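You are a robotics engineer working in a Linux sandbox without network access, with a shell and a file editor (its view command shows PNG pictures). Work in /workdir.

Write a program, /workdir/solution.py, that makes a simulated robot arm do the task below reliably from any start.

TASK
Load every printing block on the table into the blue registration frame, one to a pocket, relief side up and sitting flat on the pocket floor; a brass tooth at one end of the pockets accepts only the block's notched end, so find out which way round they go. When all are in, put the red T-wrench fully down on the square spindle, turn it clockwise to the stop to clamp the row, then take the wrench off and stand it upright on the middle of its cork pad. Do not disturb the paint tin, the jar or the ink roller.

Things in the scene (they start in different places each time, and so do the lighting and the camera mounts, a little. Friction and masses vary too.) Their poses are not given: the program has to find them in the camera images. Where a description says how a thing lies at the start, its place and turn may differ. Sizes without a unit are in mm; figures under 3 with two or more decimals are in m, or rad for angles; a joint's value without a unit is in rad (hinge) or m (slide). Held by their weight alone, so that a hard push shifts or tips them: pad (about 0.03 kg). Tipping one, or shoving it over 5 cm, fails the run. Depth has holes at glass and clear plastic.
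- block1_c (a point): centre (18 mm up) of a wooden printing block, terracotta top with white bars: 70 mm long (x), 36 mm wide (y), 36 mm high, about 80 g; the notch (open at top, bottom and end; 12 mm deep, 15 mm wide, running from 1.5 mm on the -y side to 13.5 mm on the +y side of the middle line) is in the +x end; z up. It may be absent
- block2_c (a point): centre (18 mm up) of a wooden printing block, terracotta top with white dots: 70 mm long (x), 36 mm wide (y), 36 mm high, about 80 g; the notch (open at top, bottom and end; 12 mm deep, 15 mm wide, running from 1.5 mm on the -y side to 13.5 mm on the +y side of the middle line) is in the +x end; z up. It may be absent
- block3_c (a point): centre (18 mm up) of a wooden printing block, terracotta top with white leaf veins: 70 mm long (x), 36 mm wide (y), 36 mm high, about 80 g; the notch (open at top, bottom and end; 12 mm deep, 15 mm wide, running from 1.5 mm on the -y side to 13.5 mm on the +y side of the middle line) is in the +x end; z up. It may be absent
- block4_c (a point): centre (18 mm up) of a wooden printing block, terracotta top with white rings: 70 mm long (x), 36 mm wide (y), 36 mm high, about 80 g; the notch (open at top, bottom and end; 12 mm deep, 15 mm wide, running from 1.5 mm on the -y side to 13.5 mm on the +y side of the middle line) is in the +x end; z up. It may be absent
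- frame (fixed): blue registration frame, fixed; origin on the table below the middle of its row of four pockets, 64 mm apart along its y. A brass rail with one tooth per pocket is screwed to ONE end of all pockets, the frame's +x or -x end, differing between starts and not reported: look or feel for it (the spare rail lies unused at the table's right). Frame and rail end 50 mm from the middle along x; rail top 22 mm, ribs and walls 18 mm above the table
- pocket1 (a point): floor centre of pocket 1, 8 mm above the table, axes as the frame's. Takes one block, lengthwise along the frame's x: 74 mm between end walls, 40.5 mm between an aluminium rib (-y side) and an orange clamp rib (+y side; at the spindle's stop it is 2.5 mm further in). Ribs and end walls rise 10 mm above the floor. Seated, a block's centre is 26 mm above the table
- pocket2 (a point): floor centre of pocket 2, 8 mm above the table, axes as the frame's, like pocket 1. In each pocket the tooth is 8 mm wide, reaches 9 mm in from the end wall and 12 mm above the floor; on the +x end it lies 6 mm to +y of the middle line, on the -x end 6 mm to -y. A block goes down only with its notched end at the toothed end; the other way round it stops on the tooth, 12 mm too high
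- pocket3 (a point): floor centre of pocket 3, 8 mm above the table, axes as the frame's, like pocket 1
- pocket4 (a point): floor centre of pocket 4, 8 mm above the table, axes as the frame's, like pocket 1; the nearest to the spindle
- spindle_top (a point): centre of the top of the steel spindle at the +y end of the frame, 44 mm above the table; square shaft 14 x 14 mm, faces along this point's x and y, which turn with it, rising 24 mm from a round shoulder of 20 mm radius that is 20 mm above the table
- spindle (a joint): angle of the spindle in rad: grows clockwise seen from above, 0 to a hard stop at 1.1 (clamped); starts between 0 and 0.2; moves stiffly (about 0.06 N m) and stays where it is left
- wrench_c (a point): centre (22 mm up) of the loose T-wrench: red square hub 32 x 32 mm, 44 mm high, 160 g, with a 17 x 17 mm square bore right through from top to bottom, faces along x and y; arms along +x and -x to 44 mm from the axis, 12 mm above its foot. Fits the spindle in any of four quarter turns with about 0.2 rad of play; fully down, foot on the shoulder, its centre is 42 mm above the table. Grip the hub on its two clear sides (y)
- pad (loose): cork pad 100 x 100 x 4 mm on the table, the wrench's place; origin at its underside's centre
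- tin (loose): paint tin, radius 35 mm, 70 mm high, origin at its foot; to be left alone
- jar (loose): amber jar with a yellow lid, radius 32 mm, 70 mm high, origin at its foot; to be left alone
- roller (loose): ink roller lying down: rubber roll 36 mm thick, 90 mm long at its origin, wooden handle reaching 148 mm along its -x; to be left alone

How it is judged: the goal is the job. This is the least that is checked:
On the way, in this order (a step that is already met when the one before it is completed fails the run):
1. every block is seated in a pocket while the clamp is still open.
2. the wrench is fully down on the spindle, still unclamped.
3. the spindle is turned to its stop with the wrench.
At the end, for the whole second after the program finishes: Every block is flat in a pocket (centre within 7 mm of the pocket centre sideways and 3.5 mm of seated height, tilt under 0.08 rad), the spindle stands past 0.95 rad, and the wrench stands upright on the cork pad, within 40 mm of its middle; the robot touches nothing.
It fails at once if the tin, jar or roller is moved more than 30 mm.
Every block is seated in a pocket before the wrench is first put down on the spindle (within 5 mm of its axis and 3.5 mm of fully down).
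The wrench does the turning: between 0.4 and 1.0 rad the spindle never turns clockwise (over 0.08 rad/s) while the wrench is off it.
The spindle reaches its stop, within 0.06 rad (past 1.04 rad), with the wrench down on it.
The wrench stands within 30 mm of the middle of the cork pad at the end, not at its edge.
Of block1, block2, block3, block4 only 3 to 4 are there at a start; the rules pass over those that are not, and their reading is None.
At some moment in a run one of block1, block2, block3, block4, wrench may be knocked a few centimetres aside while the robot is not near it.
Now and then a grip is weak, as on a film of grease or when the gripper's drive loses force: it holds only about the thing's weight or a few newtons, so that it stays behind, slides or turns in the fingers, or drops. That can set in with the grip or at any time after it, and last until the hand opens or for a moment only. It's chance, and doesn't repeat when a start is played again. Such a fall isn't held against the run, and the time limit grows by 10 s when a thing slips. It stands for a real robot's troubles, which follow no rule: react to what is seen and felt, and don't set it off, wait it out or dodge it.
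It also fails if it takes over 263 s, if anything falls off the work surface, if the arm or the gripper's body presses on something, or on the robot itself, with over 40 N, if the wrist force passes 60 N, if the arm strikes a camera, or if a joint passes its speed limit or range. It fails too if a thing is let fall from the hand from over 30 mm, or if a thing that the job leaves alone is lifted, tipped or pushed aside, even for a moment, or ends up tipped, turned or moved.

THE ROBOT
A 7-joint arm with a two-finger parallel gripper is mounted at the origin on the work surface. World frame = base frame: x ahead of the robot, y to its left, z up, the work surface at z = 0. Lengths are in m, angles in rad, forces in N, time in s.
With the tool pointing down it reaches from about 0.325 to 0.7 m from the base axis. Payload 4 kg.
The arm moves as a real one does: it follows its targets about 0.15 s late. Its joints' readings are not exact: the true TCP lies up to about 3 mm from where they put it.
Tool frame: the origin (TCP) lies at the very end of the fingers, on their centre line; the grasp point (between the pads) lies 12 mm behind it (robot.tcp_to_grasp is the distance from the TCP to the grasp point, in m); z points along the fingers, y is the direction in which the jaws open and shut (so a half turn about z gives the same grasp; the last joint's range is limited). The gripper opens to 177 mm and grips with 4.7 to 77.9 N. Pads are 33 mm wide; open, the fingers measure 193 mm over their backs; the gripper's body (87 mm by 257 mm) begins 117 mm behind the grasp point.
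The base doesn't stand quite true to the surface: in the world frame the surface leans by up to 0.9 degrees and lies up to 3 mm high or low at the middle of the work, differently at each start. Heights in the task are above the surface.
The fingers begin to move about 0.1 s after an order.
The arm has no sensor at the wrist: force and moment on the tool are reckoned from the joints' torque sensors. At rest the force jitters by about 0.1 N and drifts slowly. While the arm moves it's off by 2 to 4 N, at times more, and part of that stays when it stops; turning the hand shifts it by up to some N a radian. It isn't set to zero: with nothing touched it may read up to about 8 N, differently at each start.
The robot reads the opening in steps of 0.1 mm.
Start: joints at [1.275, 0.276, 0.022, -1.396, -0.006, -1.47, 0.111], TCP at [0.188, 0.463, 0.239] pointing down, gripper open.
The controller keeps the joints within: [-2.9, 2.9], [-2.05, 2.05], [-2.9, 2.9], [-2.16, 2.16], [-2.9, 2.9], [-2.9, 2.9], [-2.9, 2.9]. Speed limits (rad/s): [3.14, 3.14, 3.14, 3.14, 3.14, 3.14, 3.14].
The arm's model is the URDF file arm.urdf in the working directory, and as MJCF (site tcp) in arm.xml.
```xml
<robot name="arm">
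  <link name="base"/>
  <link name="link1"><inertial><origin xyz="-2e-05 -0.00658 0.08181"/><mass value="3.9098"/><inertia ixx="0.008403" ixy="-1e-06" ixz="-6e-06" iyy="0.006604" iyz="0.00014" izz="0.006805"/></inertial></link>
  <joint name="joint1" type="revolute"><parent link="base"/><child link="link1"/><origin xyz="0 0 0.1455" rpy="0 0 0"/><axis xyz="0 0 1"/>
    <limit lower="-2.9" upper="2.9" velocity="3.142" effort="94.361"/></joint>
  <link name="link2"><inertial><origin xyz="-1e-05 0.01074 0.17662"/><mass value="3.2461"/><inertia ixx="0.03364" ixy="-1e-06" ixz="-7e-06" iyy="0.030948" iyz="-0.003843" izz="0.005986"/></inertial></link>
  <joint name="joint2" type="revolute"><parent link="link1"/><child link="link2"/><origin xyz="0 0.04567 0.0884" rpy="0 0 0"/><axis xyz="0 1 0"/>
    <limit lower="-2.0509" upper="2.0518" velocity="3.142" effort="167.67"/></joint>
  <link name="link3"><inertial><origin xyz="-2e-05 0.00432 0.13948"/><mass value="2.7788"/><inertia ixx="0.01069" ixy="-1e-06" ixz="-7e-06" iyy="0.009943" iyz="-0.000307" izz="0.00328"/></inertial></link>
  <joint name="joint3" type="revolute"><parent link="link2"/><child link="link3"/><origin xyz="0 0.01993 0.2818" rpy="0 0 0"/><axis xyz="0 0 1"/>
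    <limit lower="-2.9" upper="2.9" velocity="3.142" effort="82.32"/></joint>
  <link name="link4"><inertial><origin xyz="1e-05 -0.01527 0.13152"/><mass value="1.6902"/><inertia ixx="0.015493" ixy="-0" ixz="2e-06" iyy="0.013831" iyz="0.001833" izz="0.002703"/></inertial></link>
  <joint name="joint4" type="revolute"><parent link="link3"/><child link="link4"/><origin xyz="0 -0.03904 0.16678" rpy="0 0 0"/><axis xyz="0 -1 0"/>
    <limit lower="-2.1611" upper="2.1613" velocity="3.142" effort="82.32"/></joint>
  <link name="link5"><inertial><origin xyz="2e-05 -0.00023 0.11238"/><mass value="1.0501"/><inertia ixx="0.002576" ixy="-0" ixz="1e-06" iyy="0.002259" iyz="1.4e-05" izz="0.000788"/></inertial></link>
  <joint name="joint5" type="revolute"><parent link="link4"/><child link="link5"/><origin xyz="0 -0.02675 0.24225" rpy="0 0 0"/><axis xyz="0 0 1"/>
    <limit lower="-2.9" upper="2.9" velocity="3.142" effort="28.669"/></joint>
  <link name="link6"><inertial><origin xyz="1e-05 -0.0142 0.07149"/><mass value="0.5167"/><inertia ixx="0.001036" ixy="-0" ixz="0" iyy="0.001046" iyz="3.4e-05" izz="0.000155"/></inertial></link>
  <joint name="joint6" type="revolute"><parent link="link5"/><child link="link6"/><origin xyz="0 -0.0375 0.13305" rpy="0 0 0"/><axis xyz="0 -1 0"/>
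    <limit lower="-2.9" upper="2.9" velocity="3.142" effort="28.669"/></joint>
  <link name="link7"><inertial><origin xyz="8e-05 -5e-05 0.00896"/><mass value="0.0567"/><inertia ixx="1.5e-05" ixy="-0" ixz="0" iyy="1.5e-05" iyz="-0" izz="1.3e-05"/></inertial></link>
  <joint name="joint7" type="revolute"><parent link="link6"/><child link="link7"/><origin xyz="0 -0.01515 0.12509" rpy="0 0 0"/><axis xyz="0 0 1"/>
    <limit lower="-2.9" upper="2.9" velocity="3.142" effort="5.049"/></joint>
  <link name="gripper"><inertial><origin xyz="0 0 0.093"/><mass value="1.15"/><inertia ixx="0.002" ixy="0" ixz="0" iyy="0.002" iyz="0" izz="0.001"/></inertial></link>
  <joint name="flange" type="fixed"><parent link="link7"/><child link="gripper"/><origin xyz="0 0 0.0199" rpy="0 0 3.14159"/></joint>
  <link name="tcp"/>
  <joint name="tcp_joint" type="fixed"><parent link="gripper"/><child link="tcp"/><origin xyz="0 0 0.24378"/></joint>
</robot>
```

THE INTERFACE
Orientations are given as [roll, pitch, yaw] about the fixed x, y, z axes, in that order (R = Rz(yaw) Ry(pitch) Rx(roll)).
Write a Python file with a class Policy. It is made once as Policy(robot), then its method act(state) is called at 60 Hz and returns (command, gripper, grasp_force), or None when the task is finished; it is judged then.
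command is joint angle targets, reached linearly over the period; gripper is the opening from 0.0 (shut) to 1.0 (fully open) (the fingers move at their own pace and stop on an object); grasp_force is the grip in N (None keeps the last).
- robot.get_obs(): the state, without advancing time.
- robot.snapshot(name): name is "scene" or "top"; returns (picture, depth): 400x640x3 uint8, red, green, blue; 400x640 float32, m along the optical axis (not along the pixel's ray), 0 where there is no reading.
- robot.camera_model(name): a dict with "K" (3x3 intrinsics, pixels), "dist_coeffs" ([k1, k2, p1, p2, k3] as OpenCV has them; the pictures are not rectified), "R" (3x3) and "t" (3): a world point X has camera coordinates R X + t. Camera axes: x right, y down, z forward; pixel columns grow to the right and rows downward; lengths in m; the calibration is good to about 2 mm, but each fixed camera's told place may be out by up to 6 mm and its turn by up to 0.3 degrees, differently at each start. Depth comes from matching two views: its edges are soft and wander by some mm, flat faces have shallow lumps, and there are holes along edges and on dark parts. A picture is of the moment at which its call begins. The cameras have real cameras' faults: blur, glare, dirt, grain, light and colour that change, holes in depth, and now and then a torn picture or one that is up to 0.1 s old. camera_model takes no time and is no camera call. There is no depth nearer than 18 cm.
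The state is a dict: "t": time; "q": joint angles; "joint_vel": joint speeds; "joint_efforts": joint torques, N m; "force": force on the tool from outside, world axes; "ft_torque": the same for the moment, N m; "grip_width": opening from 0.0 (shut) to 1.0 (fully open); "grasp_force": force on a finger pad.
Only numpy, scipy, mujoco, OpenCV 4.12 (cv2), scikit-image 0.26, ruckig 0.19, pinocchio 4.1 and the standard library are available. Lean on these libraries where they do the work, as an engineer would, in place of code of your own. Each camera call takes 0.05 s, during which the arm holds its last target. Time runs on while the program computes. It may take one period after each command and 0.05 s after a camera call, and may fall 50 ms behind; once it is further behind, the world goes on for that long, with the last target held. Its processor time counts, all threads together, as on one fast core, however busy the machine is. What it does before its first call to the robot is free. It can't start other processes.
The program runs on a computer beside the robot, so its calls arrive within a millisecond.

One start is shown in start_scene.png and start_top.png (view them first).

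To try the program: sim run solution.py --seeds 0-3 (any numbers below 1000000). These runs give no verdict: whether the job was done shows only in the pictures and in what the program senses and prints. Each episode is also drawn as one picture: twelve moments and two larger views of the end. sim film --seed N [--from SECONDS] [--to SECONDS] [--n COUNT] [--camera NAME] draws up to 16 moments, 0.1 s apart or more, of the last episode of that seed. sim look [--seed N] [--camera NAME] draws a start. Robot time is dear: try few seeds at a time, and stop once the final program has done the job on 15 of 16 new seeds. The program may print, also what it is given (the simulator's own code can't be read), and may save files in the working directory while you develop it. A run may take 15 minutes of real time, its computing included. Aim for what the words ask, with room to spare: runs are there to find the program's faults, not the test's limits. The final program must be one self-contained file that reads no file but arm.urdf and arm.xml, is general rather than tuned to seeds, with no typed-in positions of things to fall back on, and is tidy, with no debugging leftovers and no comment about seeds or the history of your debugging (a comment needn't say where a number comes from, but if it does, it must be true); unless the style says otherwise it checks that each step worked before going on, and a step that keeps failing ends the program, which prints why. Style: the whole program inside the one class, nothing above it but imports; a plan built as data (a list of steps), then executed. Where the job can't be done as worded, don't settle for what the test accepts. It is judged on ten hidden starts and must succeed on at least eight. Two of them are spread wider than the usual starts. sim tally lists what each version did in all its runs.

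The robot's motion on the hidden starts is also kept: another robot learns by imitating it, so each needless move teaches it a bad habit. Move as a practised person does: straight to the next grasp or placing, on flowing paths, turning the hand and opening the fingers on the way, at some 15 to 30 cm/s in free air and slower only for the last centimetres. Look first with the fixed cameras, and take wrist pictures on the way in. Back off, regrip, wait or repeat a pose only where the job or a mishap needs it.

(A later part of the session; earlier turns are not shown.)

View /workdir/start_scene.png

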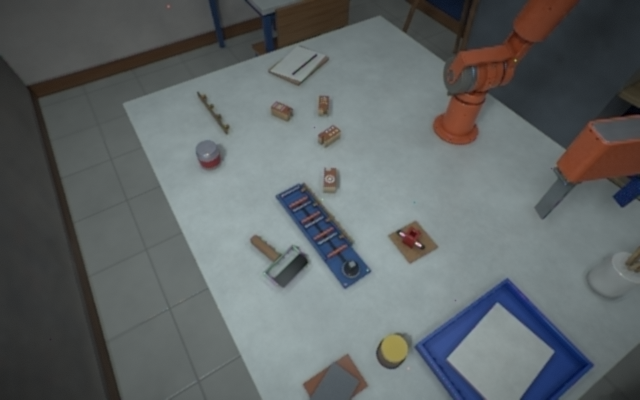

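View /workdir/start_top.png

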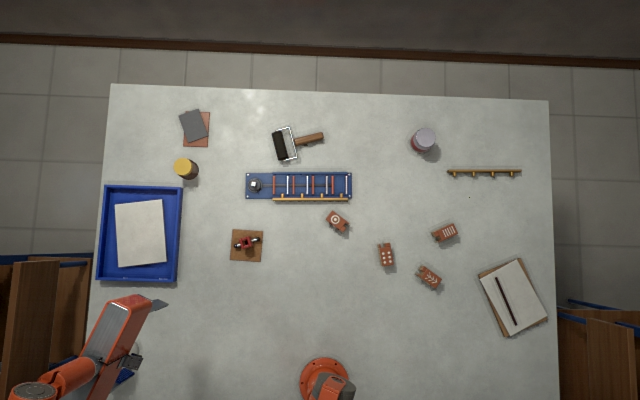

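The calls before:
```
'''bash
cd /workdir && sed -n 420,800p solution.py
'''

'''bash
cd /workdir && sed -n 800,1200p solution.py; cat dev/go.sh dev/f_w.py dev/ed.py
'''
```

```text
        """Force and moment on the tool, averaged over the last ticks."""
        return np.mean(list(self.loads)[-ticks:], 0)

    def usual_lift(self):
        """The upward force that has been read most of the time lately."""
        return np.median(np.array(self.loads)[:, 2])

    # ------------------------------------------------------------------ motion: a sum of overlapping smooth moves

    @staticmethod
    def profile(change, speed, spin):
        """A jerk-limited run from 0 to 1 for this change of pose: (times, shares)."""
        length, angle = np.linalg.norm(change[:3]) + 1e-4, np.abs(change[3:]).max() + 1e-4
        task, path = ruckig.InputParameter(1), ruckig.Trajectory(1)
        task.current_position, task.target_position = [0.0], [1.0]
        task.max_velocity = [min(speed / length, spin / angle)]
        task.max_acceleration = [min(0.9 / length, 5 / angle)]
        task.max_jerk = [min(6 / length, 35 / angle)]
        ruckig.Ruckig(1).calculate(task, path)
        times = np.linspace(0, path.duration, 120)
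        return times, np.array([path.at_time(t)[0][0] for t in times])

    def move(self, x=0.0, y=0.0, z=0.0, yaw=0.0, pitch=0.0, speed=0.2, spin=1.8, delay=0.0, bow=0.0):
        change = np.array([x, y, z, yaw, pitch])
        times, shares = self.profile(change, speed, spin)
        self.moves.append(Record(times=times + self.clock + delay, shares=shares, change=change, bow=bow))
        self.goal = self.goal + change

    def target(self):
        pose = self.goal.copy()
        for move in self.moves:
            share = np.interp(self.clock, move.times, move.shares)
            pose += (1 - share) * (4 * share * move.bow - move.change)
        return pose

    def halt(self):
        self.goal, self.moves = self.target(), []

    def finish(self, extra=0.0, until=None, halting=True):
        """Runs until extra seconds after the moves end. Returns True if until() came true before that."""
        self.moves = [move for move in self.moves if move.times[-1] > self.clock]
        end = max([self.clock] + [move.times[-1] for move in self.moves]) + extra
        while self.clock < end:
            if self.held and self.width() < self.held.width - 0.008:
                thing, self.opening, self.held = self.held.thing, self.width(), None
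                thing.lost = True
                raise self.Mishap(f"the {thing.kind} slipped out of the fingers")
            if until and until():
                if halting:
                    self.halt()
                return True
            yield
        return False

    def travel(self, end):
        """Starts one arc to a pose: rise, crossing and descent overlap as far as the obstacles allow."""
        start, speed, spin = self.goal, 0.3, 1.8
        change = (end - start) * (1, 1, 0, 1, 1)
        times, shares = self.profile(change, speed, spin)
        length = np.linalg.norm(change[:2])
        obstacles = self.obstacles(self.held and self.held.thing)
        hang = self.errors[-1] if self.held else 0.0
        tree, routes = cKDTree(obstacles[:, :2]), []
        for bend in (0, 0.1, -0.1, 0.2, -0.2, 0.3, -0.3):
            bow = bend * np.array([-change[1], change[0], 0, 0, 0])
            path = (start + np.outer(shares, change) + np.outer(4 * shares * (1 - shares), bow))[::3, :2]
            tops = np.array([obstacles[near, 2].max(initial=0.01) for near in tree.query_ball_point(path, 0.065)])
            reach = np.linalg.norm(path, axis=1)
            stray = max(min(0.37, reach[0], reach[-1]) - reach.min(), reach.max() - max(0.7, reach[0], reach[-1]), 0)
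            routes.append((3 * length * bend ** 2 + 1.5 * tops.max() + 10 * stray, bow, tops))
        _, bow, tops = min(routes, key=lambda route: route[0])
        needed = np.repeat(tops, 3) + hang + 0.014
        sweep = length + 0.05 * abs(change[3])
        needed[(shares * sweep < 0.001) | ((1 - shares) * sweep < 0.001)] = -np.inf
        summit = max(needed.max() + 0.006, start[2], end[2])
        up_times, up = self.profile(np.array([0, 0, summit - start[2], 0]), 0.2, spin)
        down_times, down = self.profile(np.array([0, 0, end[2] - summit, 0]), 0.15, spin)
        wait = np.max(np.interp(needed, start[2] + up * (summit - start[2] + 1e-9), up_times) - times)
        sink = np.max(times - np.interp(-needed, down * (summit - end[2] + 1e-9) - summit, down_times))
        self.move(z=summit - start[2], speed=0.2)
        self.move(*change, speed=speed, spin=spin, delay=wait, bow=bow)
        self.move(z=end[2] - summit, speed=0.15, delay=max(wait + sink, up_times[-1]))

    def obstacles(self, without=None):
        """Points (x, y, height) on the top of everything on the table."""
        points = [self.fixtures]
        for thing in self.things:
            if thing is not without:
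                grid = np.mgrid[-0.5:0.5:9j, -0.5:0.5:5j, 1:2].reshape(3, -1).T * self.SIZE[thing.kind]
                points.append(grid @ self.turn(thing.pose[3]).T + thing.pose[:3])
        return np.vstack(points)

    @staticmethod
    def neutral_yaw(pose):
        """The hand's yaw at this place when the last joint is at the middle of its range."""
        return np.arctan2(pose[1], pose[0]) + 0.053 / np.hypot(pose[0], pose[1])

    def follow(self, pose):
        """Joint targets for a hand pose, with the elbow kept upright."""
        self.errors_in_use += 0.2 * (self.errors[:len(self.errors_in_use)] - self.errors_in_use)
        q, wanted = self.command.copy(), self.turn(*pose[3:])
        for _ in range(2):
            place, R, jacobian = self.hand(q, self.errors_in_use)
            miss = np.r_[pose[:3] - place, cv2.Rodrigues(wanted @ R.T)[0].ravel(), -0.01 * q[2]]
            rows = np.vstack([jacobian, np.eye(7)[2]])
            q += np.linalg.solve(rows.T @ rows + 1e-5 * np.eye(7), rows.T @ miss)
        step = q - self.command
        step *= min(1, 2.6 * self.TICK / (np.abs(step).max() + 1e-9))
        self.command = np.clip(self.command + step, *(self.model.jnt_range * 0.99).T)
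        return self.command

    # ------------------------------------------------------------------ where the hand really is: a Kalman filter

    def hand(self, q, errors=None):
        """Place of the fingertips, the hand's axes (z up when it points down) and the Jacobian."""
        errors = self.errors if errors is None else errors
        self.data.qpos[:] = q + errors[self.JOINTS]
        mujoco.mj_kinematics(self.model, self.data)
        mujoco.mj_comPos(self.model, self.data)
        jacobian = np.zeros((6, 7))
        mujoco.mj_jacSite(self.model, self.data, jacobian[:3], jacobian[3:], 0)
        lean = cv2.Rodrigues(errors[self.LEAN])[0]
        place = lean @ (self.data.site_xpos[0] - self.middle) * (1 + errors[self.SCALE] * np.array([1, 1, 0]))
        return place + self.middle + errors[self.SHIFT], lean @ self.data.site_xmat[0].reshape(3, 3) * (1, -1, -1), jacobian

    def hand_pose(self):
        place, R, _ = self.hand(self.state["q"])
        return np.r_[place, np.arctan2(-R[0, 1], R[1, 1]), -np.arcsin(R[2, 0])]

    def hand_rows(self, q, lever):
        """How the errors shift (rows 0-2) and turn (rows 3-5) a point fixed to the hand."""
        place, R, jacobian = self.hand(q)
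        rows = np.zeros((6, len(self.errors)))
        rows[:, self.JOINTS], rows[:3, self.SHIFT], rows[3:, self.LEAN] = jacobian, np.eye(3), np.eye(3)
        rows[:3, self.LEAN] = np.cross(np.eye(3), place - self.middle).T
        rows[:2, self.SCALE] = (place - self.middle)[:2]
        rows[:3] += np.cross(rows[3:].T, R @ lever).T
        return rows

    def learn(self, rows, surprise, noise):
        """Takes in a measurement that differs by surprise from what was expected, unless it is implausible."""
        rows = np.pad(rows, ((0, 0), (0, len(self.errors) - rows.shape[1])))
        weight = np.linalg.inv(rows @ self.covariance @ rows.T + np.diag(np.square(noise)))
        if surprise @ weight @ surprise > 30:
            return False
        gain = self.covariance @ rows.T @ weight
        self.errors = self.errors + gain @ surprise
        self.covariance = self.covariance - gain @ rows @ self.covariance
        return True

    def place_base(self):
        """Starts from the mean of what the two cameras were told about the robot's base."""
        for camera in (self.top, self.scene):
            told_R, told_place = camera.told
            lean = camera.R.T @ told_R
            self.errors[self.LEAN] += Rotation.from_matrix(lean).as_rotvec() / 2
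            self.errors[self.SHIFT] += (camera.place - self.middle - lean @ (told_place - self.middle)) * (0.5, 0.5, 0)

    @staticmethod
    def flatten(camera, point):
        """Maps a small shift of a point to the horizontal shift that looks the same to the camera."""
        ray = point - camera.place
        return np.c_[np.eye(2), -ray[:2] / ray[2]]

    def sight_hand(self, view, noise=0.0005):
        """Learns from where the top camera sees the lid of the gripper."""
        place, R, _ = self.hand(view.q)
        lever = np.array([0, 0, 0.244])
        rows = self.hand_rows(view.q, lever)
        rows = np.vstack([self.flatten(view.camera, place + R @ lever) @ rows[:3], rows[5]])

        def scene(x, y, yaw):
            return [(self.shapes["lid"], self.turn(yaw) @ R, place + (x, y, 0))]

        shift = np.zeros(3)
        if not self.hand_seen:
            shift, _ = self.match(self.blurred(view), scene, shift, (0.003, 0.003, 0.02), 5, None, place[2] + 0.27)
        shift, misfit = self.match(view, scene, shift, (0.001, 0.001, 0.008), 5, view.camera.backdrop, place[2] + 0.265)
        if misfit < 0.3:
            self.hand_seen |= self.learn(rows, shift, (noise, noise, 10 * noise))

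    def attach(self, grasp):
        """Adds two unknowns for a new grip: how far the thing's foot is ahead of and under the fingertips."""
        self.held = grasp
        self.errors = np.r_[self.errors, 0, 0]
        self.covariance = block_diag(self.covariance, 0.05 ** 2 * np.eye(2))
        axes = self.hand(self.state["q"])[1].T[::2]
        self.learn(axes @ self.held_rows(), axes @ (grasp.thing.pose - self.held_pose())[:3], (0.0007, 0.0003))

    def learn_height(self, z):
        """Learns from the held thing touching a support of this height, unless it has shifted in the fingers."""
        surprise = z - self.held_pose()[2:3]
        return abs(surprise[0]) < 0.0025 and self.learn(self.held_rows()[2:], surprise, [0.0005])

    def in_hand(self):
        return np.array([self.errors[-2], 0, -self.errors[-1]])

    def held_pose(self):
        place, R, _ = self.hand(self.state["q"])
        return np.r_[place + R @ self.in_hand(), self.hand_pose()[3] + self.held.twist, 0]

    def held_rows(self):
        """How the errors shift the held thing's foot."""
        rows = self.hand_rows(self.state["q"], self.in_hand())[:3]
        rows[:, -2:] = self.hand(self.state["q"])[1][:, ::2] * (1, -1)
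        return rows

    def hand_for(self, pose):
        """The hand pose that brings the held thing's foot to this place."""
        return np.r_[pose[:3] - self.turn(self.held.end_yaw) @ self.in_hand(), self.held.end_yaw, 0]

    # ------------------------------------------------------------------ cameras

    def open_camera(self, name, blur):
        model = self.robot.camera_model(name)
        camera = Record(name=name, blur=blur, K=model["K"], lens=model["dist_coeffs"], size=(640, 400),
                        R=model["R"], place=-model["t"] @ model["R"], depth_scale=1.0, table=None, backdrop=None)
        camera.told = camera.R, camera.place
        x, y = cv2.initInverseRectificationMap(camera.K, camera.lens, None, np.eye(3), camera.size, cv2.CV_32F)
        camera.rays = np.dstack([x, y, np.ones_like(x)])
        return camera

    def look(self, camera, count=1):
        """A view: colour as (brightness, redness, yellowness) against the table's, and height."""
        q = self.robot.get_obs()["q"]
        shots = [self.robot.snapshot(camera.name) for _ in range(count)]
        picture = sum(np.float32(p) for p, _ in shots)
        depth = sum(d for _, d in shots) / np.maximum(sum(np.float32(d > 0) for _, d in shots), 1)
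        around = cv2.blur(depth, (3, 3)) / np.maximum(cv2.blur(np.float32(depth > 0), (3, 3)), 0.1)
        depth = np.where(depth > 0, depth, around)
        if camera.table is None:
            self.level(camera, depth)
        height = np.float32(camera.place[2]) + depth * (camera.rays @ np.float32(camera.R[:, 2] * camera.depth_scale))
        height[depth < 0.1] = -1
        white, luma = np.median(picture[::5, ::5][camera.table], 0), np.array([0.299, 0.587, 0.114])
        mix = np.array([luma / (luma @ white), (1, -1, 0) / white, (0.5, 0.5, -1) / white])
        return Record(camera=camera, colour=cv2.transform(picture, mix), height=height, q=q)

    def level(self, camera, depth):
        """Turns the camera and scales its depth so that the table it sees is z = 0."""
        points = (camera.rays * depth[..., None])[::5, ::5] @ camera.R + camera.place
        x, y, z = np.moveaxis(points - self.middle, 2, 0)
        inside = (np.abs(x) < 0.4) & (np.abs(y) < 0.6)
        terms, plane = np.dstack([x, y, np.ones_like(x)]), np.zeros(3)
        for band in (0.04, 0.012, 0.006, 0.004, 0.004):
            camera.table = inside & (np.abs(z - terms @ plane) < band)
            plane = np.linalg.lstsq(terms[camera.table], z[camera.table], rcond=None)[0]
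        lean = Rotation.from_rotvec([-plane[1], plane[0], 0]).as_matrix()
        camera.R, camera.place = camera.R @ lean.T, self.middle + lean @ (camera.place - self.middle)
        camera.depth_scale = camera.place[2] / (camera.place[2] - plane[2])

    def chart(self, view, level):
        """The view's colour and height as maps of the horizontal plane at this level."""
        rows, columns = self.MAP_SIZE
        cells = np.moveaxis(np.mgrid[2:rows:5, 2:columns:5], 0, 2)
        points = np.dstack([self.MAP_CORNER + cells * self.MAP_CELL, np.full(cells.shape[:2], level)])
        pixels = cv2.resize(np.float32(self.project(view.camera, points)), (columns, rows))
        return [cv2.remap(image, pixels, None, cv2.INTER_LINEAR) for image in (view.colour, view.height)]

    def sample(self, view, pose, xs, ys, z):
        """Colours and heights seen on a grid of points given in mm in the frame of a pose."""
        grid = np.stack(np.meshgrid(xs, ys, [z], indexing="ij"), -1).reshape(1, -1, 3) / 1000
        pixels = np.float32(self.project(view.camera, grid @ self.turn(pose[3]).T + pose[:3]))
        return [cv2.remap(image, pixels, None, cv2.INTER_LINEAR)[0] for image in (view.colour, view.height)]

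    def rectangles(self, evidence, length, width, least):
        """Places where a map (0..1) fills a rectangle but not its surroundings: (score, x, y, yaw), best first."""
        a, b = length / self.MAP_CELL / 2, width / self.MAP_CELL / 2
        reach = int(np.hypot(a, b)) + 5
        yaws = np.arange(0, np.pi, min(0.13, 3 / a))
        i, j = np.mgrid[-reach:reach + 1, -reach:reach + 1]
        if (length, width) not in self.stencils:
            self.stencils[length, width] = []
            for yaw in yaws:
                out = np.maximum(np.abs(i * np.cos(yaw) + j * np.sin(yaw)) - a, np.abs(j * np.cos(yaw) - i * np.sin(yaw)) - b)
                inner, ring = np.clip(0.5 - out, 0, 1), (out > 1) & (out < 5)
                self.stencils[length, width].append(np.float32(inner / inner.sum() - ring / ring.sum()))
        slack, found = int(a - b / 2), []
        padded = np.pad(np.float32(evidence), reach + slack)
        promise = cv2.blur(np.float32(evidence), (int(1.5 * b) | 1,) * 2)
        while promise.max() > least:
            r, c = np.unravel_index(promise.argmax(), promise.shape)
            patch = padded[r:r + 2 * (reach + slack) + 1, c:c + 2 * (reach + slack) + 1]
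            scores = np.array([cv2.matchTemplate(patch, s, cv2.TM_CCORR) for s in self.stencils[length, width]])
            k, dr, dc = np.unravel_index(scores.argmax(), scores.shape)
            cell = np.array([r + dr - slack, c + dc - slack], float)
            cv2.circle(promise, (int(c), int(r)), int(1.5 * b), 0, -1)
            cv2.ellipse(promise, (cell[::-1], (2.6 * b, 2.6 * a), -np.degrees(yaws[k])), 0, -1)
            xy = self.MAP_CORNER + cell * self.MAP_CELL
            if scores.max() > least and all(np.linalg.norm(xy - f[1:3]) > 0.8 * width for f in found):
                found.append((scores.max(), *xy, yaws[k]))
        return sorted(found, reverse=True)

    @staticmethod
    def ramp(value, zero, one):
        return np.clip((value - zero) / (one - zero), 0, 1)

    # ------------------------------------------------------------------ finding things

    def locate(self, view, shape, pose, beside=(), backdrop=None):
        """Refines the place and yaw of a standing thing; also returns the misfit."""
        (x, y, yaw), misfit = self.match(
            view, lambda x, y, yaw: [self.placed(shape, x, y, pose[2], yaw), *beside], np.take(pose, [0, 1, 3]),
            (0.001, 0.001, 0.001 / np.abs(shape.points[:, :2]).max()), 8, backdrop,
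            pose[2] + 1.4 * shape.points[:, 2].max() + 0.01)
        return np.array([x, y, pose[2], yaw, 0]), misfit

    def patches(self, mask):
        """The bounding rectangles (x, y, yaw, length, width) of a map's connected patches."""
        for contour in cv2.findContours(np.uint8(mask.T), cv2.RETR_EXTERNAL, cv2.CHAIN_APPROX_SIMPLE)[0]:
            middle, (a, b), angle = cv2.minAreaRect(contour)
            yield np.r_[self.MAP_CORNER + np.multiply(middle, self.MAP_CELL), np.radians(angle + 90 * (b > a)),
                        max(a, b) * self.MAP_CELL, min(a, b) * self.MAP_CELL]

    def find_frame(self, view):
        """The frame's pose and the end (+1 or -1 along its x) that carries the toothed rail."""
        colour, height = self.chart(view, 0.012)
        blueness, raised = -colour[..., 2] / (colour[..., 0] + 0.1), cv2.blur(height, (5, 5)) > 0.002
        masks = [cv2.morphologyEx(np.uint8(raised & (blueness > least)), cv2.MORPH_CLOSE, np.ones((5, 5)))
                 for least in (0.025, 0.05, 0.09, 0.15, 0.25)] + [cv2.blur(height, (5, 5)) > 0.005]
        sized = [(abs(p[3] - 0.345) + abs(p[4] - 0.085), *p[:3]) for mask in masks for p in self.patches(mask)]
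        if not sized or min(sized)[0] > 0.04:
            raise self.Mishap("the frame is not to be seen")
        _, x, y, along = min(sized)
        ribs, gaps, guesses = np.multiply(self.POCKET_Y, 1000) + 22.5, np.multiply(self.POCKET_Y, 1000), []
        for yaw in (along - np.pi / 2, along + np.pi / 2):
            for shift in np.arange(-0.056, -0.015, 0.002):
                pose = self.offset(np.array([x, y, 0, self.wrap(yaw), 0]), y=shift)
                on, off = (self.sample(view, pose, (-20, -12, 12, 20), ys, 18)[0][:, 1].mean() for ys in (ribs, gaps))
                spindle = self.sample(view, pose, (-9, 0, 9), np.add((-9, 0, 9), self.SPINDLE_Y * 1000), 25)[1]
                guesses.append((on - off + 10 * np.median(spindle), *pose))
        pose = np.array(max(guesses)[1:])
        brass = {end: self.sample(view, pose, end * np.arange(42, 51, 2), np.arange(-115, 116, 5), 22)[0][:, 2].mean()
                 for end in (-1, 1)}
        return pose, max(brass, key=brass.get)

    def find_pad(self, view, aside):
        (colour, height), (other_colour, other_height) = (self.chart(v, self.PAD_TOP) for v in (view, aside))
        warmth = np.maximum(colour[..., 1:].sum(2), other_colour[..., 1:].sum(2) * (other_height < 0.012) * 0.7)
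        for _, x, y, yaw in self.rectangles(self.ramp(warmth, 0.06, 0.13) * (height < 0.055), 0.1, 0.1, 0.4):
            return self.locate(view, self.shapes["pad"], np.array([x, y, 0, yaw, 0]))[0]
        raise self.Mishap("the cork pad is not to be seen")

    def offset(self, pose, x=0.0, y=0.0, z=0.0, yaw=0.0):
        return pose + np.r_[self.turn(pose[3]) @ (x, y, z), yaw, 0]

    @staticmethod
    def blurred(view, sigma=2.5):
        """A softer view, in which a match finds its way from further off."""
        camera = Record(**{**vars(view.camera), "blur": np.hypot(view.camera.blur, sigma)})
        return Record(camera=camera, colour=cv2.GaussianBlur(view.colour, (0, 0), sigma), height=view.height)

    def register(self, view):
        """Moves the view's camera so that it sees the frame where the top camera does."""
        shape, camera = self.shapes["frame"], view.camera
        rough, _ = self.match(self.blurred(view), lambda x, y: [self.placed(shape, x, y, *self.frame[2:])],
                              self.frame[:2], (0.003, 0.003))
        seen, misfit = self.locate(view, shape, np.r_[rough, self.frame[2:]])
        if misfit > 0.45:
            raise self.Mishap("the two cameras disagree about the frame")
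        R = self.turn(self.frame[3] - seen[3])
        camera.R, camera.place = camera.R @ R.T, R @ (camera.place - seen[:3]) + self.frame[:3]

    def find_spindle_yaw(self, *views):
        """The spindle's yaw against the frame. It shows poorly, so the middle of its start range counts too."""
        expected = self.offset(self.frame, y=self.SPINDLE_Y, yaw=-0.1)
        shoulder = self.shape(self.disc("?", 0, 0, 34, 20, 20, -3), self.disc("shoulder", 0, 0, 21, 20, 20, -2))
        yaws = [self.locate(view, self.shapes["shaft"], expected, [self.placed(shoulder, *expected)])[0][3] for view in views]
        return -0.1 + 0.6 * np.clip(yaws - expected[3], -0.1, 0.1).mean()

    def find_things(self, view, aside, fallen=False):
        """The blocks and the wrench in the top view; on request also those that have fallen over.

        Depth proposes them. As dirt on a lens can wash out a colour, either view may confirm it.
        """
        _, height = self.chart(view, self.CHART_LEVEL)
        evidence = self.ramp(height, 0.018, 0.028) * (cv2.dilate(height, np.ones((5, 5))) < 0.1) * self.open_table
        things, blank, hubs = [], [], []
        for _, x, y, yaw in self.rectangles(evidence, 0.07, 0.036, 0.4):
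            pose = self.from_chart(view, x, y, yaw, "block")
            bright, red, hue = self.top_colour((view, aside), pose, "block")
```

```text
            bright, red, hue = self.top_colour((view, aside), pose, "block")
            if bright < 0.45 or red < 0.08 or not self.has_block_outline(view, pose) or not self.is_apart(pose, things):
                continue
            fits = [self.measure(view, "block", self.offset(pose, yaw=turn)) for turn in (0, np.pi)]
            fit, misfit = min(fits, key=lambda fit: fit[1] - 0.2 * self.notch(view, fit[0]))
            if self.relief(view, fit) > 0.18 and misfit < (0.35 if hue > 0.8 * self.terracotta else 0.1):
                things.append(self.thing("block", fit))
                cell = (fit[:2] - self.MAP_CORNER) / self.MAP_CELL
                cv2.fillConvexPoly(evidence, np.int32(cv2.boxPoints((cell[::-1], (25, 42), -np.degrees(fit[3])))), 0)
            else:
                blank.append(pose)
        for _, x, y, _ in self.rectangles(evidence, 0.032, 0.032, 0.35):
            _, red, hue = self.top_colour((view, aside), self.from_chart(view, x, y, 0, "wrench"), "wrench")
            if red > 0.1 and hue > 0.9:
                hubs += [self.fit_wrench(view, kind, x, y) for kind in ("wrench", "fallen wrench")[:1 + fallen]]
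        things += [wrench for misfit, wrench in sorted(hubs, key=lambda hub: hub[0])[:1] if misfit < 0.35]
        tall = self.fixtures[self.fixtures[:, 2] > 0.025, :2]
        for pose in blank if fallen else ():
            if self.is_apart(pose, things) and np.all(np.linalg.norm(tall - pose[:2], axis=1) > 0.015):
                things.append(self.thing("fallen block", self.measure(view, "fallen block", pose)[0]))
        return things

    def notch(self, view, pose):
        """How much less red (-1..1) a block's notch is than the wide prong beside it."""
        gap, prong = (self.sample(view, pose, (26, 28, 30), ys, 36)[0][:, 1].mean() for ys in ((3, 6, 9), (-12, -9, -6)))
        return (prong - gap) / (abs(prong) + abs(gap) + 0.02)

    @staticmethod
    def is_apart(pose, things):
        return all(np.linalg.norm((thing.pose - pose)[:2]) > 0.03 for thing in things)

    def fit_wrench(self, view, kind, x, y):
        """The misfit and the wrench that best explains a hub seen near x, y; its arms tell the yaw."""
        pose, yaws = self.from_chart(view, x, y, 0, kind), np.arange(0, 2 * np.pi, 0.1)
        across = np.array([-3, 0, 3]) - 10 * (kind != "wrench")
        arms = [self.sample(view, self.offset(pose, yaw=yaw), np.r_[-40:-24:5, 25:41:5], across, 14)[1] for yaw in yaws]
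        pose[3] = yaws[np.clip(arms - pose[2], 0, 0.016).mean(1).argmax()]
        pose, misfit = self.measure(view, kind, pose)
        rim, bore = (self.sample(view, pose, grid, grid, 1000 * self.SIZE[kind][2])[0].mean(0) for grid in ((-12, 12), (-3, 3)))
        return misfit + 0.15 * ((bore[1] < 0.75 * rim[1]) != (kind == "wrench")), self.thing(kind, pose)

    def has_block_outline(self, view, pose):
        heights = self.sample(view, pose, np.arange(-24, 25, 4), np.arange(-10, 11, 4), 36)[1]
        return pose[2] < 0.03 and np.mean(np.abs(heights - pose[2] - 0.036) < 0.012) > 0.8

    def relief(self, view, pose):
        """How clearly (0..1) a block's top shows a white pattern on terracotta, whatever the contrast."""
        along = np.arange(-30, -6, 2)
        ink = np.percentile(self.sample(view, pose, along, np.arange(-14, 15, 2), 36)[0][:, 1], 90)
        bright, red, _ = self.sample(view, pose, along[2:], np.arange(-10, 11, 2), 36)[0].T
        return max(ink - np.median(red[bright >= np.percentile(bright, 85)]), 0) / max(ink, 0.04)

    def top_colour(self, views, pose, kind):
        """Brightness, redness and red-to-yellow ratio of a thing's top, each from the less hazy view."""
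        grid = np.arange(-12, 13, 4)
        seen = np.array([self.sample(view, pose, grid, grid, 1000 * self.SIZE[kind][2])[0].mean(0) for view in views])
        _, red, yellow = seen[seen[:, 1].argmax()]
        return seen[:, 0].min(), red, red / max(yellow, 0.01)

    def face_up(self, view, block):
        """Turns a fallen block's pose so that +y is the side on which the scene camera does not see bare wood."""
        if (view.camera.place - block.pose[:3]) @ self.turn(block.pose[3])[:, 1] < 0:
            block.pose[3] += np.pi
        side = np.mean([self.sample(view, block.pose, np.arange(-24, 25, 4), [18], z)[0].mean(0) for z in (10, 18, 26)], 0)
        top = self.sample(view, block.pose, np.arange(-24, 25, 4), (-8, 0), 36)[0].mean(0)
        if np.arctan2(*side[1:]) < np.arctan2(*top[1:]) + 0.07:
            block.pose[3] += np.pi

    def thing(self, kind, pose):
        return Record(kind=kind, pose=pose, pocket=self.pocket_at(pose) if kind == "block" else None,
                      lost=False, checked=True, left_at=None)

    def pocket_at(self, pose):
        for pocket in range(len(self.POCKET_Y)):
            off = pose - self.pocket_pose(pocket)
            if np.linalg.norm(off[:2]) < 0.005 and abs(off[2]) < 0.005 and abs(self.wrap(off[3])) < 0.12:
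                return pocket
        return None

    def ground(self, view, pose, kind):
        """Gives a pose the height that the depth shows, taking that of a known support if it is close."""
        length, width, tall = self.SIZE[kind]
        xs, ys = (np.linspace(-330, 330, 9) * size for size in (length, width))
        z = np.percentile(self.sample(view, pose, xs, ys, 1000 * tall)[1], 85 if kind == "wrench" else 50) - tall
        x, y, _ = (pose - self.frame)[:3] @ self.turn(self.frame[3])
        if np.hypot(x, y - self.SPINDLE_Y) < 0.02:
            supports = np.array([self.SHOULDER, self.SPINDLE_TOP])
        elif abs(x) < 0.05 and -0.14 < y < 0.21:
            supports = np.array([self.FLOOR, self.RIB_TOP])
        else:
            supports = np.array([self.PAD_TOP * (np.abs((pose - self.pad)[:3] @ self.turn(self.pad[3]))[:2].max() < 0.05)])
        support = supports[np.abs(supports - z).argmin()]
        return np.r_[pose[:2], support if z - support < 0.008 else z, pose[3:]]

    def from_chart(self, view, x, y, yaw, kind):
        """The pose of a thing whose top shows at x, y on the chart of things."""
        seen = np.array([x, y, self.CHART_LEVEL])
        pose = self.ground(view, np.r_[seen - (0, 0, self.SIZE[kind][2]), yaw, 0], kind)
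        pose[:2] -= self.flatten(view.camera, seen)[:, 2] * (pose[2] + self.SIZE[kind][2] - self.CHART_LEVEL)
        return pose

    def measure(self, view, kind, pose, beside=()):
        """Locates a block or the wrench, drawing the frame or the pad too if it is on them."""
        beside, backdrop = list(beside), None
        if np.linalg.norm(pose[:2] - self.pad[:2]) < 0.1:
            beside.append(self.placed(self.shapes["pad"], *self.pad))
        if pose[2] >= self.FLOOR - 0.002:
            backdrop = view.camera.backdrop
        return self.locate(view, self.shapes[kind], pose, beside, backdrop=backdrop)

    def find_fixtures(self, view):
        """Points (x, y, height) on everything that stands on the table and is not to be picked up."""
        height = cv2.medianBlur(view.height, 3)
        standing = (height > 0.012) & (cv2.dilate(height, np.ones((13, 13))) < 0.15)
        standing[1::2] = standing[:, 1::2] = False
        rays = view.camera.rays[standing] @ view.camera.R
        points = view.camera.place + rays * ((height[standing] - view.camera.place[2]) / rays[:, 2])[:, None]
        footprints = [(t.pose, (0.053 if t is self.wrench else 0.045, 0.028)) for t in self.things]
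        for pose, half in footprints + [(self.offset(self.frame, y=0.037), (0.058, 0.18))]:
            points = points[(np.abs((points - pose[:3]) @ self.turn(pose[3]))[:, :2] > half).any(1)]
        frame = [(x, y, self.RAIL_TOP) for x in (-0.05, 0, 0.05) for y in np.linspace(-0.122, 0.122, 21)]
        frame.append((0, self.SPINDLE_Y, self.SPINDLE_TOP))
        return np.vstack([points, np.array(frame) @ self.turn(self.frame[3]).T + self.frame[:3]])

    def hidden(self, view, thing):
        """The share of a thing and its close surroundings that the robot covers in a view."""
        length, width, tall = np.multiply(self.SIZE[thing.kind], 1000)
        span = np.linspace(-0.5, 0.5, 9)
        return np.mean(self.sample(view, thing.pose, span * (length + 12), span * (width + 12), tall)[1] > 0.1)

    def update_things(self, view, fallen=False):
        """Takes the things' poses from a view. Returns whether every thing is accounted for."""
        aside = self.look(self.scene)
        with suppress(self.Mishap):
            if self.sample(view, self.pad, np.arange(-60, 61, 10), np.arange(-60, 61, 10), 4)[1].max() < 0.1:
                pad = self.find_pad(view, aside)
                self.pad = pad if np.linalg.norm((pad - self.pad)[:2]) < 0.06 else self.pad
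        found = [thing for thing in self.find_things(view, aside, fallen) if self.hidden(view, thing) < 0.1]
        missing = sorted(self.things, key=lambda thing: not thing.lost)
        for reach in (0.01, 0.06, np.inf):
            for thing in list(missing):
                if reach > 0.01 and not thing.lost and self.hidden(view, thing):
                    continue
                near = [(np.linalg.norm((other.pose - thing.pose)[:2]), i) for i, other in enumerate(found)
                        if other.kind.endswith("wrench") == (thing is self.wrench)]
                if near and min(near)[0] < reach:
                    vars(thing).update(vars(found.pop(min(near)[1])))
                    missing = [other for other in missing if other is not thing]
                    if thing.kind == "fallen block":
                        self.face_up(aside, thing)
        return all(self.hidden(view, thing) and not thing.lost for thing in missing)

    def track_things(self, view, without):
        """Looks for the loose things anew if one of those in sight has moved."""
        for thing in self.things:
            if thing is not without and thing.pocket is None and not self.hidden(view, thing):
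                pose, misfit = self.measure(view, thing.kind, thing.pose)
                if misfit > 0.35 or np.linalg.norm((pose - thing.pose) * (1, 1, 0, 0.02, 0)) > 0.0025:
                    self.update_things(view)
                    return

    def still_there(self, thing):
        """Whether the scene camera sees a thing where it is thought to be."""
        for _ in range(2):
            view = self.look(self.scene)
            if self.hidden(view, thing) > 0.6 or self.is_askew(thing) or self.on_spindle(thing.pose):
                return True
            place, R, _ = self.hand(view.q)
            pose, misfit = self.measure(view, thing.kind, thing.pose, [(self.finger_shape(self.width()), R, place)])
            if misfit < 0.4 and np.linalg.norm((pose - thing.pose) * (1, 1, 0, 0.02, 0)) < 0.009:
                return True
        return False

    def hub_is_down(self, view):
        """Whether the red of the held hub shows on the spindle's shoulder rather than on its top."""
        place, R, _ = self.hand(view.q)
        reds = []
        for z in (self.SHOULDER, self.SPINDLE_TOP):
            bodies = [(self.shapes["wrench"], R, np.r_[self.spindle[:2], z]), (self.finger_shape(self.width()), R, place)]
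            window, paints, draw = self.painter(view.camera, bodies, 2)
            hub = draw(bodies)[..., paints == "hub"].sum(2) * (view.height[window] < 0.11)
            reds.append((hub * view.colour[window][..., 1]).sum() / (hub.sum() + 1))
        return reds[0] > reds[1]

    def check_row(self, view, whole):
        """Checks the blocks newly put into pockets, or the whole row, and learns from where they lie."""
        if whole and any(thing.pocket is None and thing is not self.wrench for thing in self.things):
            raise self.Mishap("a block has left its pocket")
        for block in self.things:
            if block.pocket is None or block.checked and not whole:
                continue
            if self.hidden(view, block) > 0.1 and (block.checked or not whole):
                continue
            pose, misfit = self.measure(view, "block", self.ground(view, block.pose, "block"))
            if misfit > 0.35 or self.pocket_at(pose) != block.pocket or not self.has_block_outline(view, pose):
                block.lost = True
                raise self.Mishap(f"the block in pocket {block.pocket + 1} is not seen seated")
            if block.left_at:
                rows, base = block.left_at
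                self.learn(rows[:2], (pose[:3] - base - rows @ self.errors[:rows.shape[1]])[:2], (0.0005, 0.0005))
            block.pose, block.checked, block.left_at = pose, True, None

    # ------------------------------------------------------------------ shapes (sizes in mm)

    @staticmethod
    def prism(material, outline, z0, z1, layer=0, top=None):
        """Faces of a convex upright part. Higher layers are drawn later; "?" is never compared."""
        low = np.c_[outline, np.full(len(outline), z0)] / 1000
        high = np.c_[outline if top is None else top, np.full(len(outline), z1)] / 1000
        middle, faces = low.mean(0), []
        for i in range(len(low) if z1 > z0 else 0):
            normal = np.cross(low[i] - low[i - 1], high[i] - low[i])
            side = round(np.arctan2(normal[1], normal[0]) * 4 / np.pi) % 8
            faces.append(([low[i - 1], low[i], high[i], high[i - 1]], normal, middle, layer, (material, side)))
        return faces + [(high, (0, 0, 1), middle, layer, (material, "top"))]

    @staticmethod
    def rectangle(x0, x1, y0, y1, radius=0):
        corners = [(x1 - radius, y1 - radius), (x0 + radius, y1 - radius),
                   (x0 + radius, y0 + radius), (x1 - radius, y0 + radius)]
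        return [(x + radius * np.cos(a), y + radius * np.sin(a)) for i, (x, y) in enumerate(corners)
                for a in (i + np.linspace(0, 1, 4 if radius else 1)) * np.pi / 2]

    def box(self, material, x0, x1, y0, y1, z0, z1, layer=0, radius=0):
        outline = self.rectangle(*sorted((x0, x1)), *sorted((y0, y1)), radius)
        return self.prism(material, outline, z0, z1, layer)

    @staticmethod
    def shape(*parts):
        corners, normals, middles, layers, paints = zip(*(face for part in parts for face in part))
        return Record(points=np.vstack(corners), counts=[len(c) for c in corners], paints=paints,
                      normals=np.array(normals), middles=np.array(middles), layers=layers)

    def disc(self, material, x, y, radius, z0, z1, layer):
        return self.box(material, x - radius, x + radius, y - radius, y + radius, z0, z1, layer, radius - 0.1)

    def frame_shape(self, e):
        """The frame without the spindle's shaft, with the rail at the end e (+1 or -1) of its x axis."""
        box, spindle = self.box, self.SPINDLE_Y * 1000
        parts = [box("plate", -41.7, 41.7, -136, 210.4, 0, 8, -9), box("groove", -5, 5, -72, spindle, 8, 8, -7),
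                 box("brass", 42 * e, 50 * e, -121.5, 121.5, 0, 8, -9 + e),
                 box("brass", 42 * e, 50 * e, -121.5, 121.5, 8, 22, -4 + 2 * e),
                 self.disc("washer", 0, spindle, 23, 9, 9, -6.5), self.disc("shoulder", 0, spindle, 20, 9, 20, -4)]
        parts += [box("screw", x - 3, x + 3, y - 3, y + 3, 9, 9, -7) for x in (-35, 35) for y in (-129, 203.4)]
        parts += [box("wall", 37 * s, 41.7 * s, -121.5, 121.5, 8, 18, -4 + s) for s in (-1, 1)]
        for y in np.multiply(self.POCKET_Y, 1000):
            parts += [box("rib", -30.5, 30.5, y - 25.1, y - 20.1, 8, 18, -4),
                      box("rib top", -30.5, 30.5, y - 25.1, y - 20.1, 18, 18, -3.5),
                      box("clamp", -30.5, 30.5, y + 20.1, y + 25.1, 8, 18, -4),
                      box("tooth", 28 * e, 37 * e, y + 2 * e, y + 10 * e, 8, 18, -4),
                      box("tooth", 28 * e, 42 * e, y + 2 * e, y + 10 * e, 18, 20, -2.5)]
        return self.shape(*parts)

    def finger_shape(self, opening):
        def outline(side, thickness):
            return self.rectangle(-16.5, 16.5, *sorted((side * 500 * opening, side * (500 * opening + thickness))))

        return self.shape(*(self.prism(f"finger{s}", outline(s, 6), 0, 70, 0, outline(s, 11)) for s in (-1, 1)))

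    def lid_shape(self):
        """The top of the gripper's body, from the fingertips: a grey lid in an orange rim."""
        return self.shape(self.box("?", -26.2, 26.2, -127.4, 127.4, 125, 160, 0, 11),
                          self.box("shell", -26.2, 26.2, -127.4, 127.4, 160, 243.8, 1, 11),
                          self.box("lid", -22.3, 22.3, -123.5, 123.5, 243.8, 243.8, 2, 7),
                          self.disc("?", 0, 0, 38, 244, 244, 3))

    def block_shape(self):
        box = self.box
        pieces = [(-35, 23, -18, 18), (23, 35, -18, -1.5), (23, 35, 13.5, 18)]
        return self.shape(*(box("wood", *p, 0, 36) for p in pieces), *(box("ink", *p, 36, 36, 1) for p in pieces),
                          box("?", -27, 13, -10, 10, 36, 36, 2))

    def wrench_shape(self):
        return self.shape(self.box("hub", -16, 16, -16, 16, 0, 44), *self.arms(0, 12),
                          self.box("bore", -8.5, 8.5, -8.5, 8.5, 44, 44, 1))

    def arms(self, y, z):
        return [part for s in (-1, 1) for part in (self.box("arm", 16 * s, 32 * s, y - 4.5, y + 4.5, z - 3, z + 3),
                                                   self.disc("knob", 37.5 * s, y, 6.5, z - 2, z + 2, 0))]

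    # ------------------------------------------------------------------ geometry

    @staticmethod
    def turn(yaw, pitch=0.0):
        return cv2.Rodrigues(np.array([0.0, 0.0, yaw]))[0] @ cv2.Rodrigues(np.array([0.0, pitch, 0.0]))[0]

    @staticmethod
    def wrap(angle, period=2 * np.pi):
        return (angle + period / 2) % period - period / 2

    def placed(self, shape, x, y, z, yaw, pitch=0.0):
        return shape, self.turn(yaw, pitch), np.array([x, y, z])

    @staticmethod
    def project(camera, points):
        local = (points - camera.place) @ camera.R.T
        flat = local[..., :2] / local[..., 2:]
        r2 = flat[..., :1] ** 2 + flat[..., 1:] ** 2
        k1, k2, _, _, k3 = camera.lens
        return flat * (1 + r2 * (k1 + r2 * (k2 + r2 * k3))) * camera.K.diagonal()[:2] + camera.K[:2, 2]

    # ------------------------------------------------------------------ matching shapes to pictures

    def painter(self, camera, bodies, margin):
        """The window round the bodies, their paints, and a function for each paint's share of each pixel."""
        def pixels(scene):
            return self.project(camera, np.vstack([s.points @ R.T + p for s, R, p in scene]))

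        seen = pixels(bodies)
        low = np.clip(seen.min(0).astype(int) - margin, 0, np.array(camera.size) - 8)
        w, h = np.clip(seen.max(0).astype(int) + margin + 2, low + 8, camera.size) - low
        fine = int(np.clip(np.sqrt(9e4 / (w * h)), 3, 7))
        faces, paints, first = [], {("backdrop", 0): 0}, 0
        for shape, R, p in bodies:
            starts = np.cumsum([0] + shape.counts)
            facing = (((camera.place - p) @ R - shape.points[starts[:-1]]) * shape.normals).sum(1) > 0
            distance = np.linalg.norm((shape.middles @ R.T + p - camera.place)[:, :2], axis=1)
            for i in np.flatnonzero(facing):
                faces.append((shape.layers[i], -distance[i], first + starts[i], first + starts[i + 1],
                              paints.setdefault(shape.paints[i], len(paints))))
            first += starts[-1]
        faces.sort()
        bins = ((np.arange(h * fine) // fine)[:, None] * w + np.arange(w * fine) // fine) * len(paints)

        def draw(scene):
            corners = np.rint(((pixels(scene) - low + 0.5) * fine - 0.5) * 16).astype(np.int32)
            canvas = np.zeros(bins.shape, np.uint8)
            for _, _, a, b, paint in faces:
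                cv2.fillConvexPoly(canvas, corners[a:b], paint, cv2.LINE_8, 4)
            counts = np.bincount((bins + canvas).ravel(), minlength=h * w * len(paints))
            return counts.astype(np.float32).reshape(h, w, -1) / fine ** 2

        return np.s_[low[1]:low[1] + h, low[0]:low[0] + w], np.array([p[0] for p in paints]), draw

    def match(self, view, scene, start, steps, rounds=6, backdrop=None, ceiling=None):
        """Adjusts the parameters of scene(*parameters) until its drawing matches the view.

        The colour of every face and any haze on the lens are solved for on the way, so the light does not
        matter. backdrop is a view without these bodies; pixels higher than ceiling are left out. Returns the
        parameters and the misfit: the share of the colour contrast that the drawing leaves unexplained.
        """
        x, steps, misfit = np.array(start, float), np.array(steps), 1.0
        window, paints, draw = self.painter(view.camera, scene(*x), 7)
        alike = paints[:, None] == paints
        tie = 0.5 * (np.eye(len(paints)) * 1.001 - alike / alike.sum(1))
        usable = np.ones(view.height[window].shape, bool)
        if ceiling is not None:
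            usable = cv2.dilate(np.uint8(view.height[window] > ceiling), np.ones((5, 5))) == 0
        v, u = np.mgrid[-1:1:usable.shape[0] * 1j, -1:1:usable.shape[1] * 1j]
        trends, haze = np.float32(np.dstack([u, v, u * u, v * v])), np.zeros(4, np.float32)
        for _ in range(rounds):
            shares, contrast = draw(scene(*x)), np.exp(trends @ haze)[..., None]
            near = cv2.dilate(np.uint8(shares[..., 0] < 0.5), np.ones((7, 7))) > 0
            used = usable & near & (cv2.blur(shares[..., paints == "?"].sum(2), (3, 3)) < 0.1)
            if used.sum() < 40:
                return x, 1.0
            changes = np.array([draw(scene(*(x + step))) - draw(scene(*(x - step))) for step in np.diag(steps)]) / 2
            stiffness, pull = np.eye(len(x)), np.zeros(len(x))
            for channels, blur in zip((np.s_[:1], np.s_[1:]), view.camera.blur):
                basis = cv2.GaussianBlur(shares, (0, 0), blur)[used] * contrast[used]
                seen = (view.colour[window][used] - np.float32([1, 0, 0]))[:, channels]
                behind = 0 * seen if backdrop is None else backdrop.colour[window][used][:, channels]
                both, weight = np.c_[seen, behind * basis[:, :1]], np.ones((len(seen), 1))
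                for _ in range(3):
                    weighted = (basis * weight).T
                    colours = np.linalg.solve(weighted @ basis + tie, weighted @ both)
                    error, extra = np.hsplit(both - basis @ colours, 2)
                    gain = (weight * error * extra).sum() / ((weight * extra ** 2).sum() + 1e-9)
                    error = error - gain * extra
                    spread = (weight * error ** 2).mean() / weight.mean() + 1e-5
                    weight = 1 / (1 + (error ** 2).mean(1, keepdims=True) / (4 * spread))
                own, borrowed = np.hsplit(colours, 2)
                palette, slopes = np.float32(np.c_[own - gain * borrowed, paints == "backdrop"]), []
                for change in changes @ palette:
                    change = cv2.GaussianBlur(change, (0, 0), blur)[used] * contrast[used]
                    slopes.append((change[:, :-1] + change[:, -1:] * gain * behind) * np.sqrt(weight / spread))
                slopes = np.reshape(slopes, (len(x), -1))
                stiffness += slopes @ slopes.T
                pull += slopes @ (error * np.sqrt(weight / spread)).ravel()
            misfit = float(error.var(0).sum() / (seen.var(0).sum() + 1e-9))
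            if backdrop is None:
                drawn, terms = seen - error, trends[used]
                haze += np.clip(np.linalg.solve((terms * (drawn ** 2).sum(1, keepdims=True)).T @ terms + 30 * spread * np.eye(4),
                                                terms.T @ (drawn * error).sum(1) - 30 * spread * haze), -1, 1)
            move = np.linalg.solve(stiffness, pull)
            x += np.clip(1.4 * move, -3, 3) * steps
            if np.abs(move).max() < 0.05:
                break
        return x, misfit
#!/bin/bash
# traced copy of the solution; logs are renamed by seed
cd /workdir; cat solution.py dev/trace.py $2 > dev/traced.py; sim run dev/traced.py --seeds $1 | tee dev/last.txt | grep -v LOG
awk '/^seed [0-9]+:/{s=$2;sub(":","",s)} /LOG/{print $2,s}' dev/last.txt | while read n s; do mv $n.pkl data/r$s.pkl; mv $n.txt data/r$s.txt; done

Traced=Policy
class Policy(Traced):
    LIMIT=110;done=();weak=False;until=-1
    def once(s,k):
        if k in s.done or k not in MODE:return False
        s.done+=(k,);print('INJECTED',k);return True
    def insert(s,seat,*a):
        if s.held.thing is s.wrench:
            if s.once('weakmount'):s.weak=True
            if s.once('miss'):s.errors[-2]+=.0026
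        elif s.once('missblock'):s.errors[-2]-=.0036
        yield from super().insert(seat,*a)
    def turn_spindle(s):
        if s.once('weakturn'):s.weak=True
        yield from super().turn_spindle()
    def park_wrench(s):
        if s.once('stay'):s.until=s.state['t']+.5
        yield from super().park_wrench()
    def act(s,st):
        o=super().act(st)
        if o and o[1]>0:s.weak=False
        return o and (o[0],.21 if st['t']<s.until else o[1],4.7 if s.weak else o[2])
import re
P='/workdir/solution.py'
class S:
    s=open(P).read()
def rep(a,b):
    assert S.s.count(a)>=1,a
    S.s=S.s.replace(a,b)
def fn(name,new):
    m=re.search(r'(    @staticmethod\n)?    def %s\(.*?(?=\n    (def |@|# ---)|\Z)'%name,S.s,re.S);assert m,name
    S.s=S.s[:m.start()]+(new.strip('\n')+'\n'+S.s[m.end():] if new else S.s[m.end()+1:])
def save(): open(P,'w').write(S.s)
```

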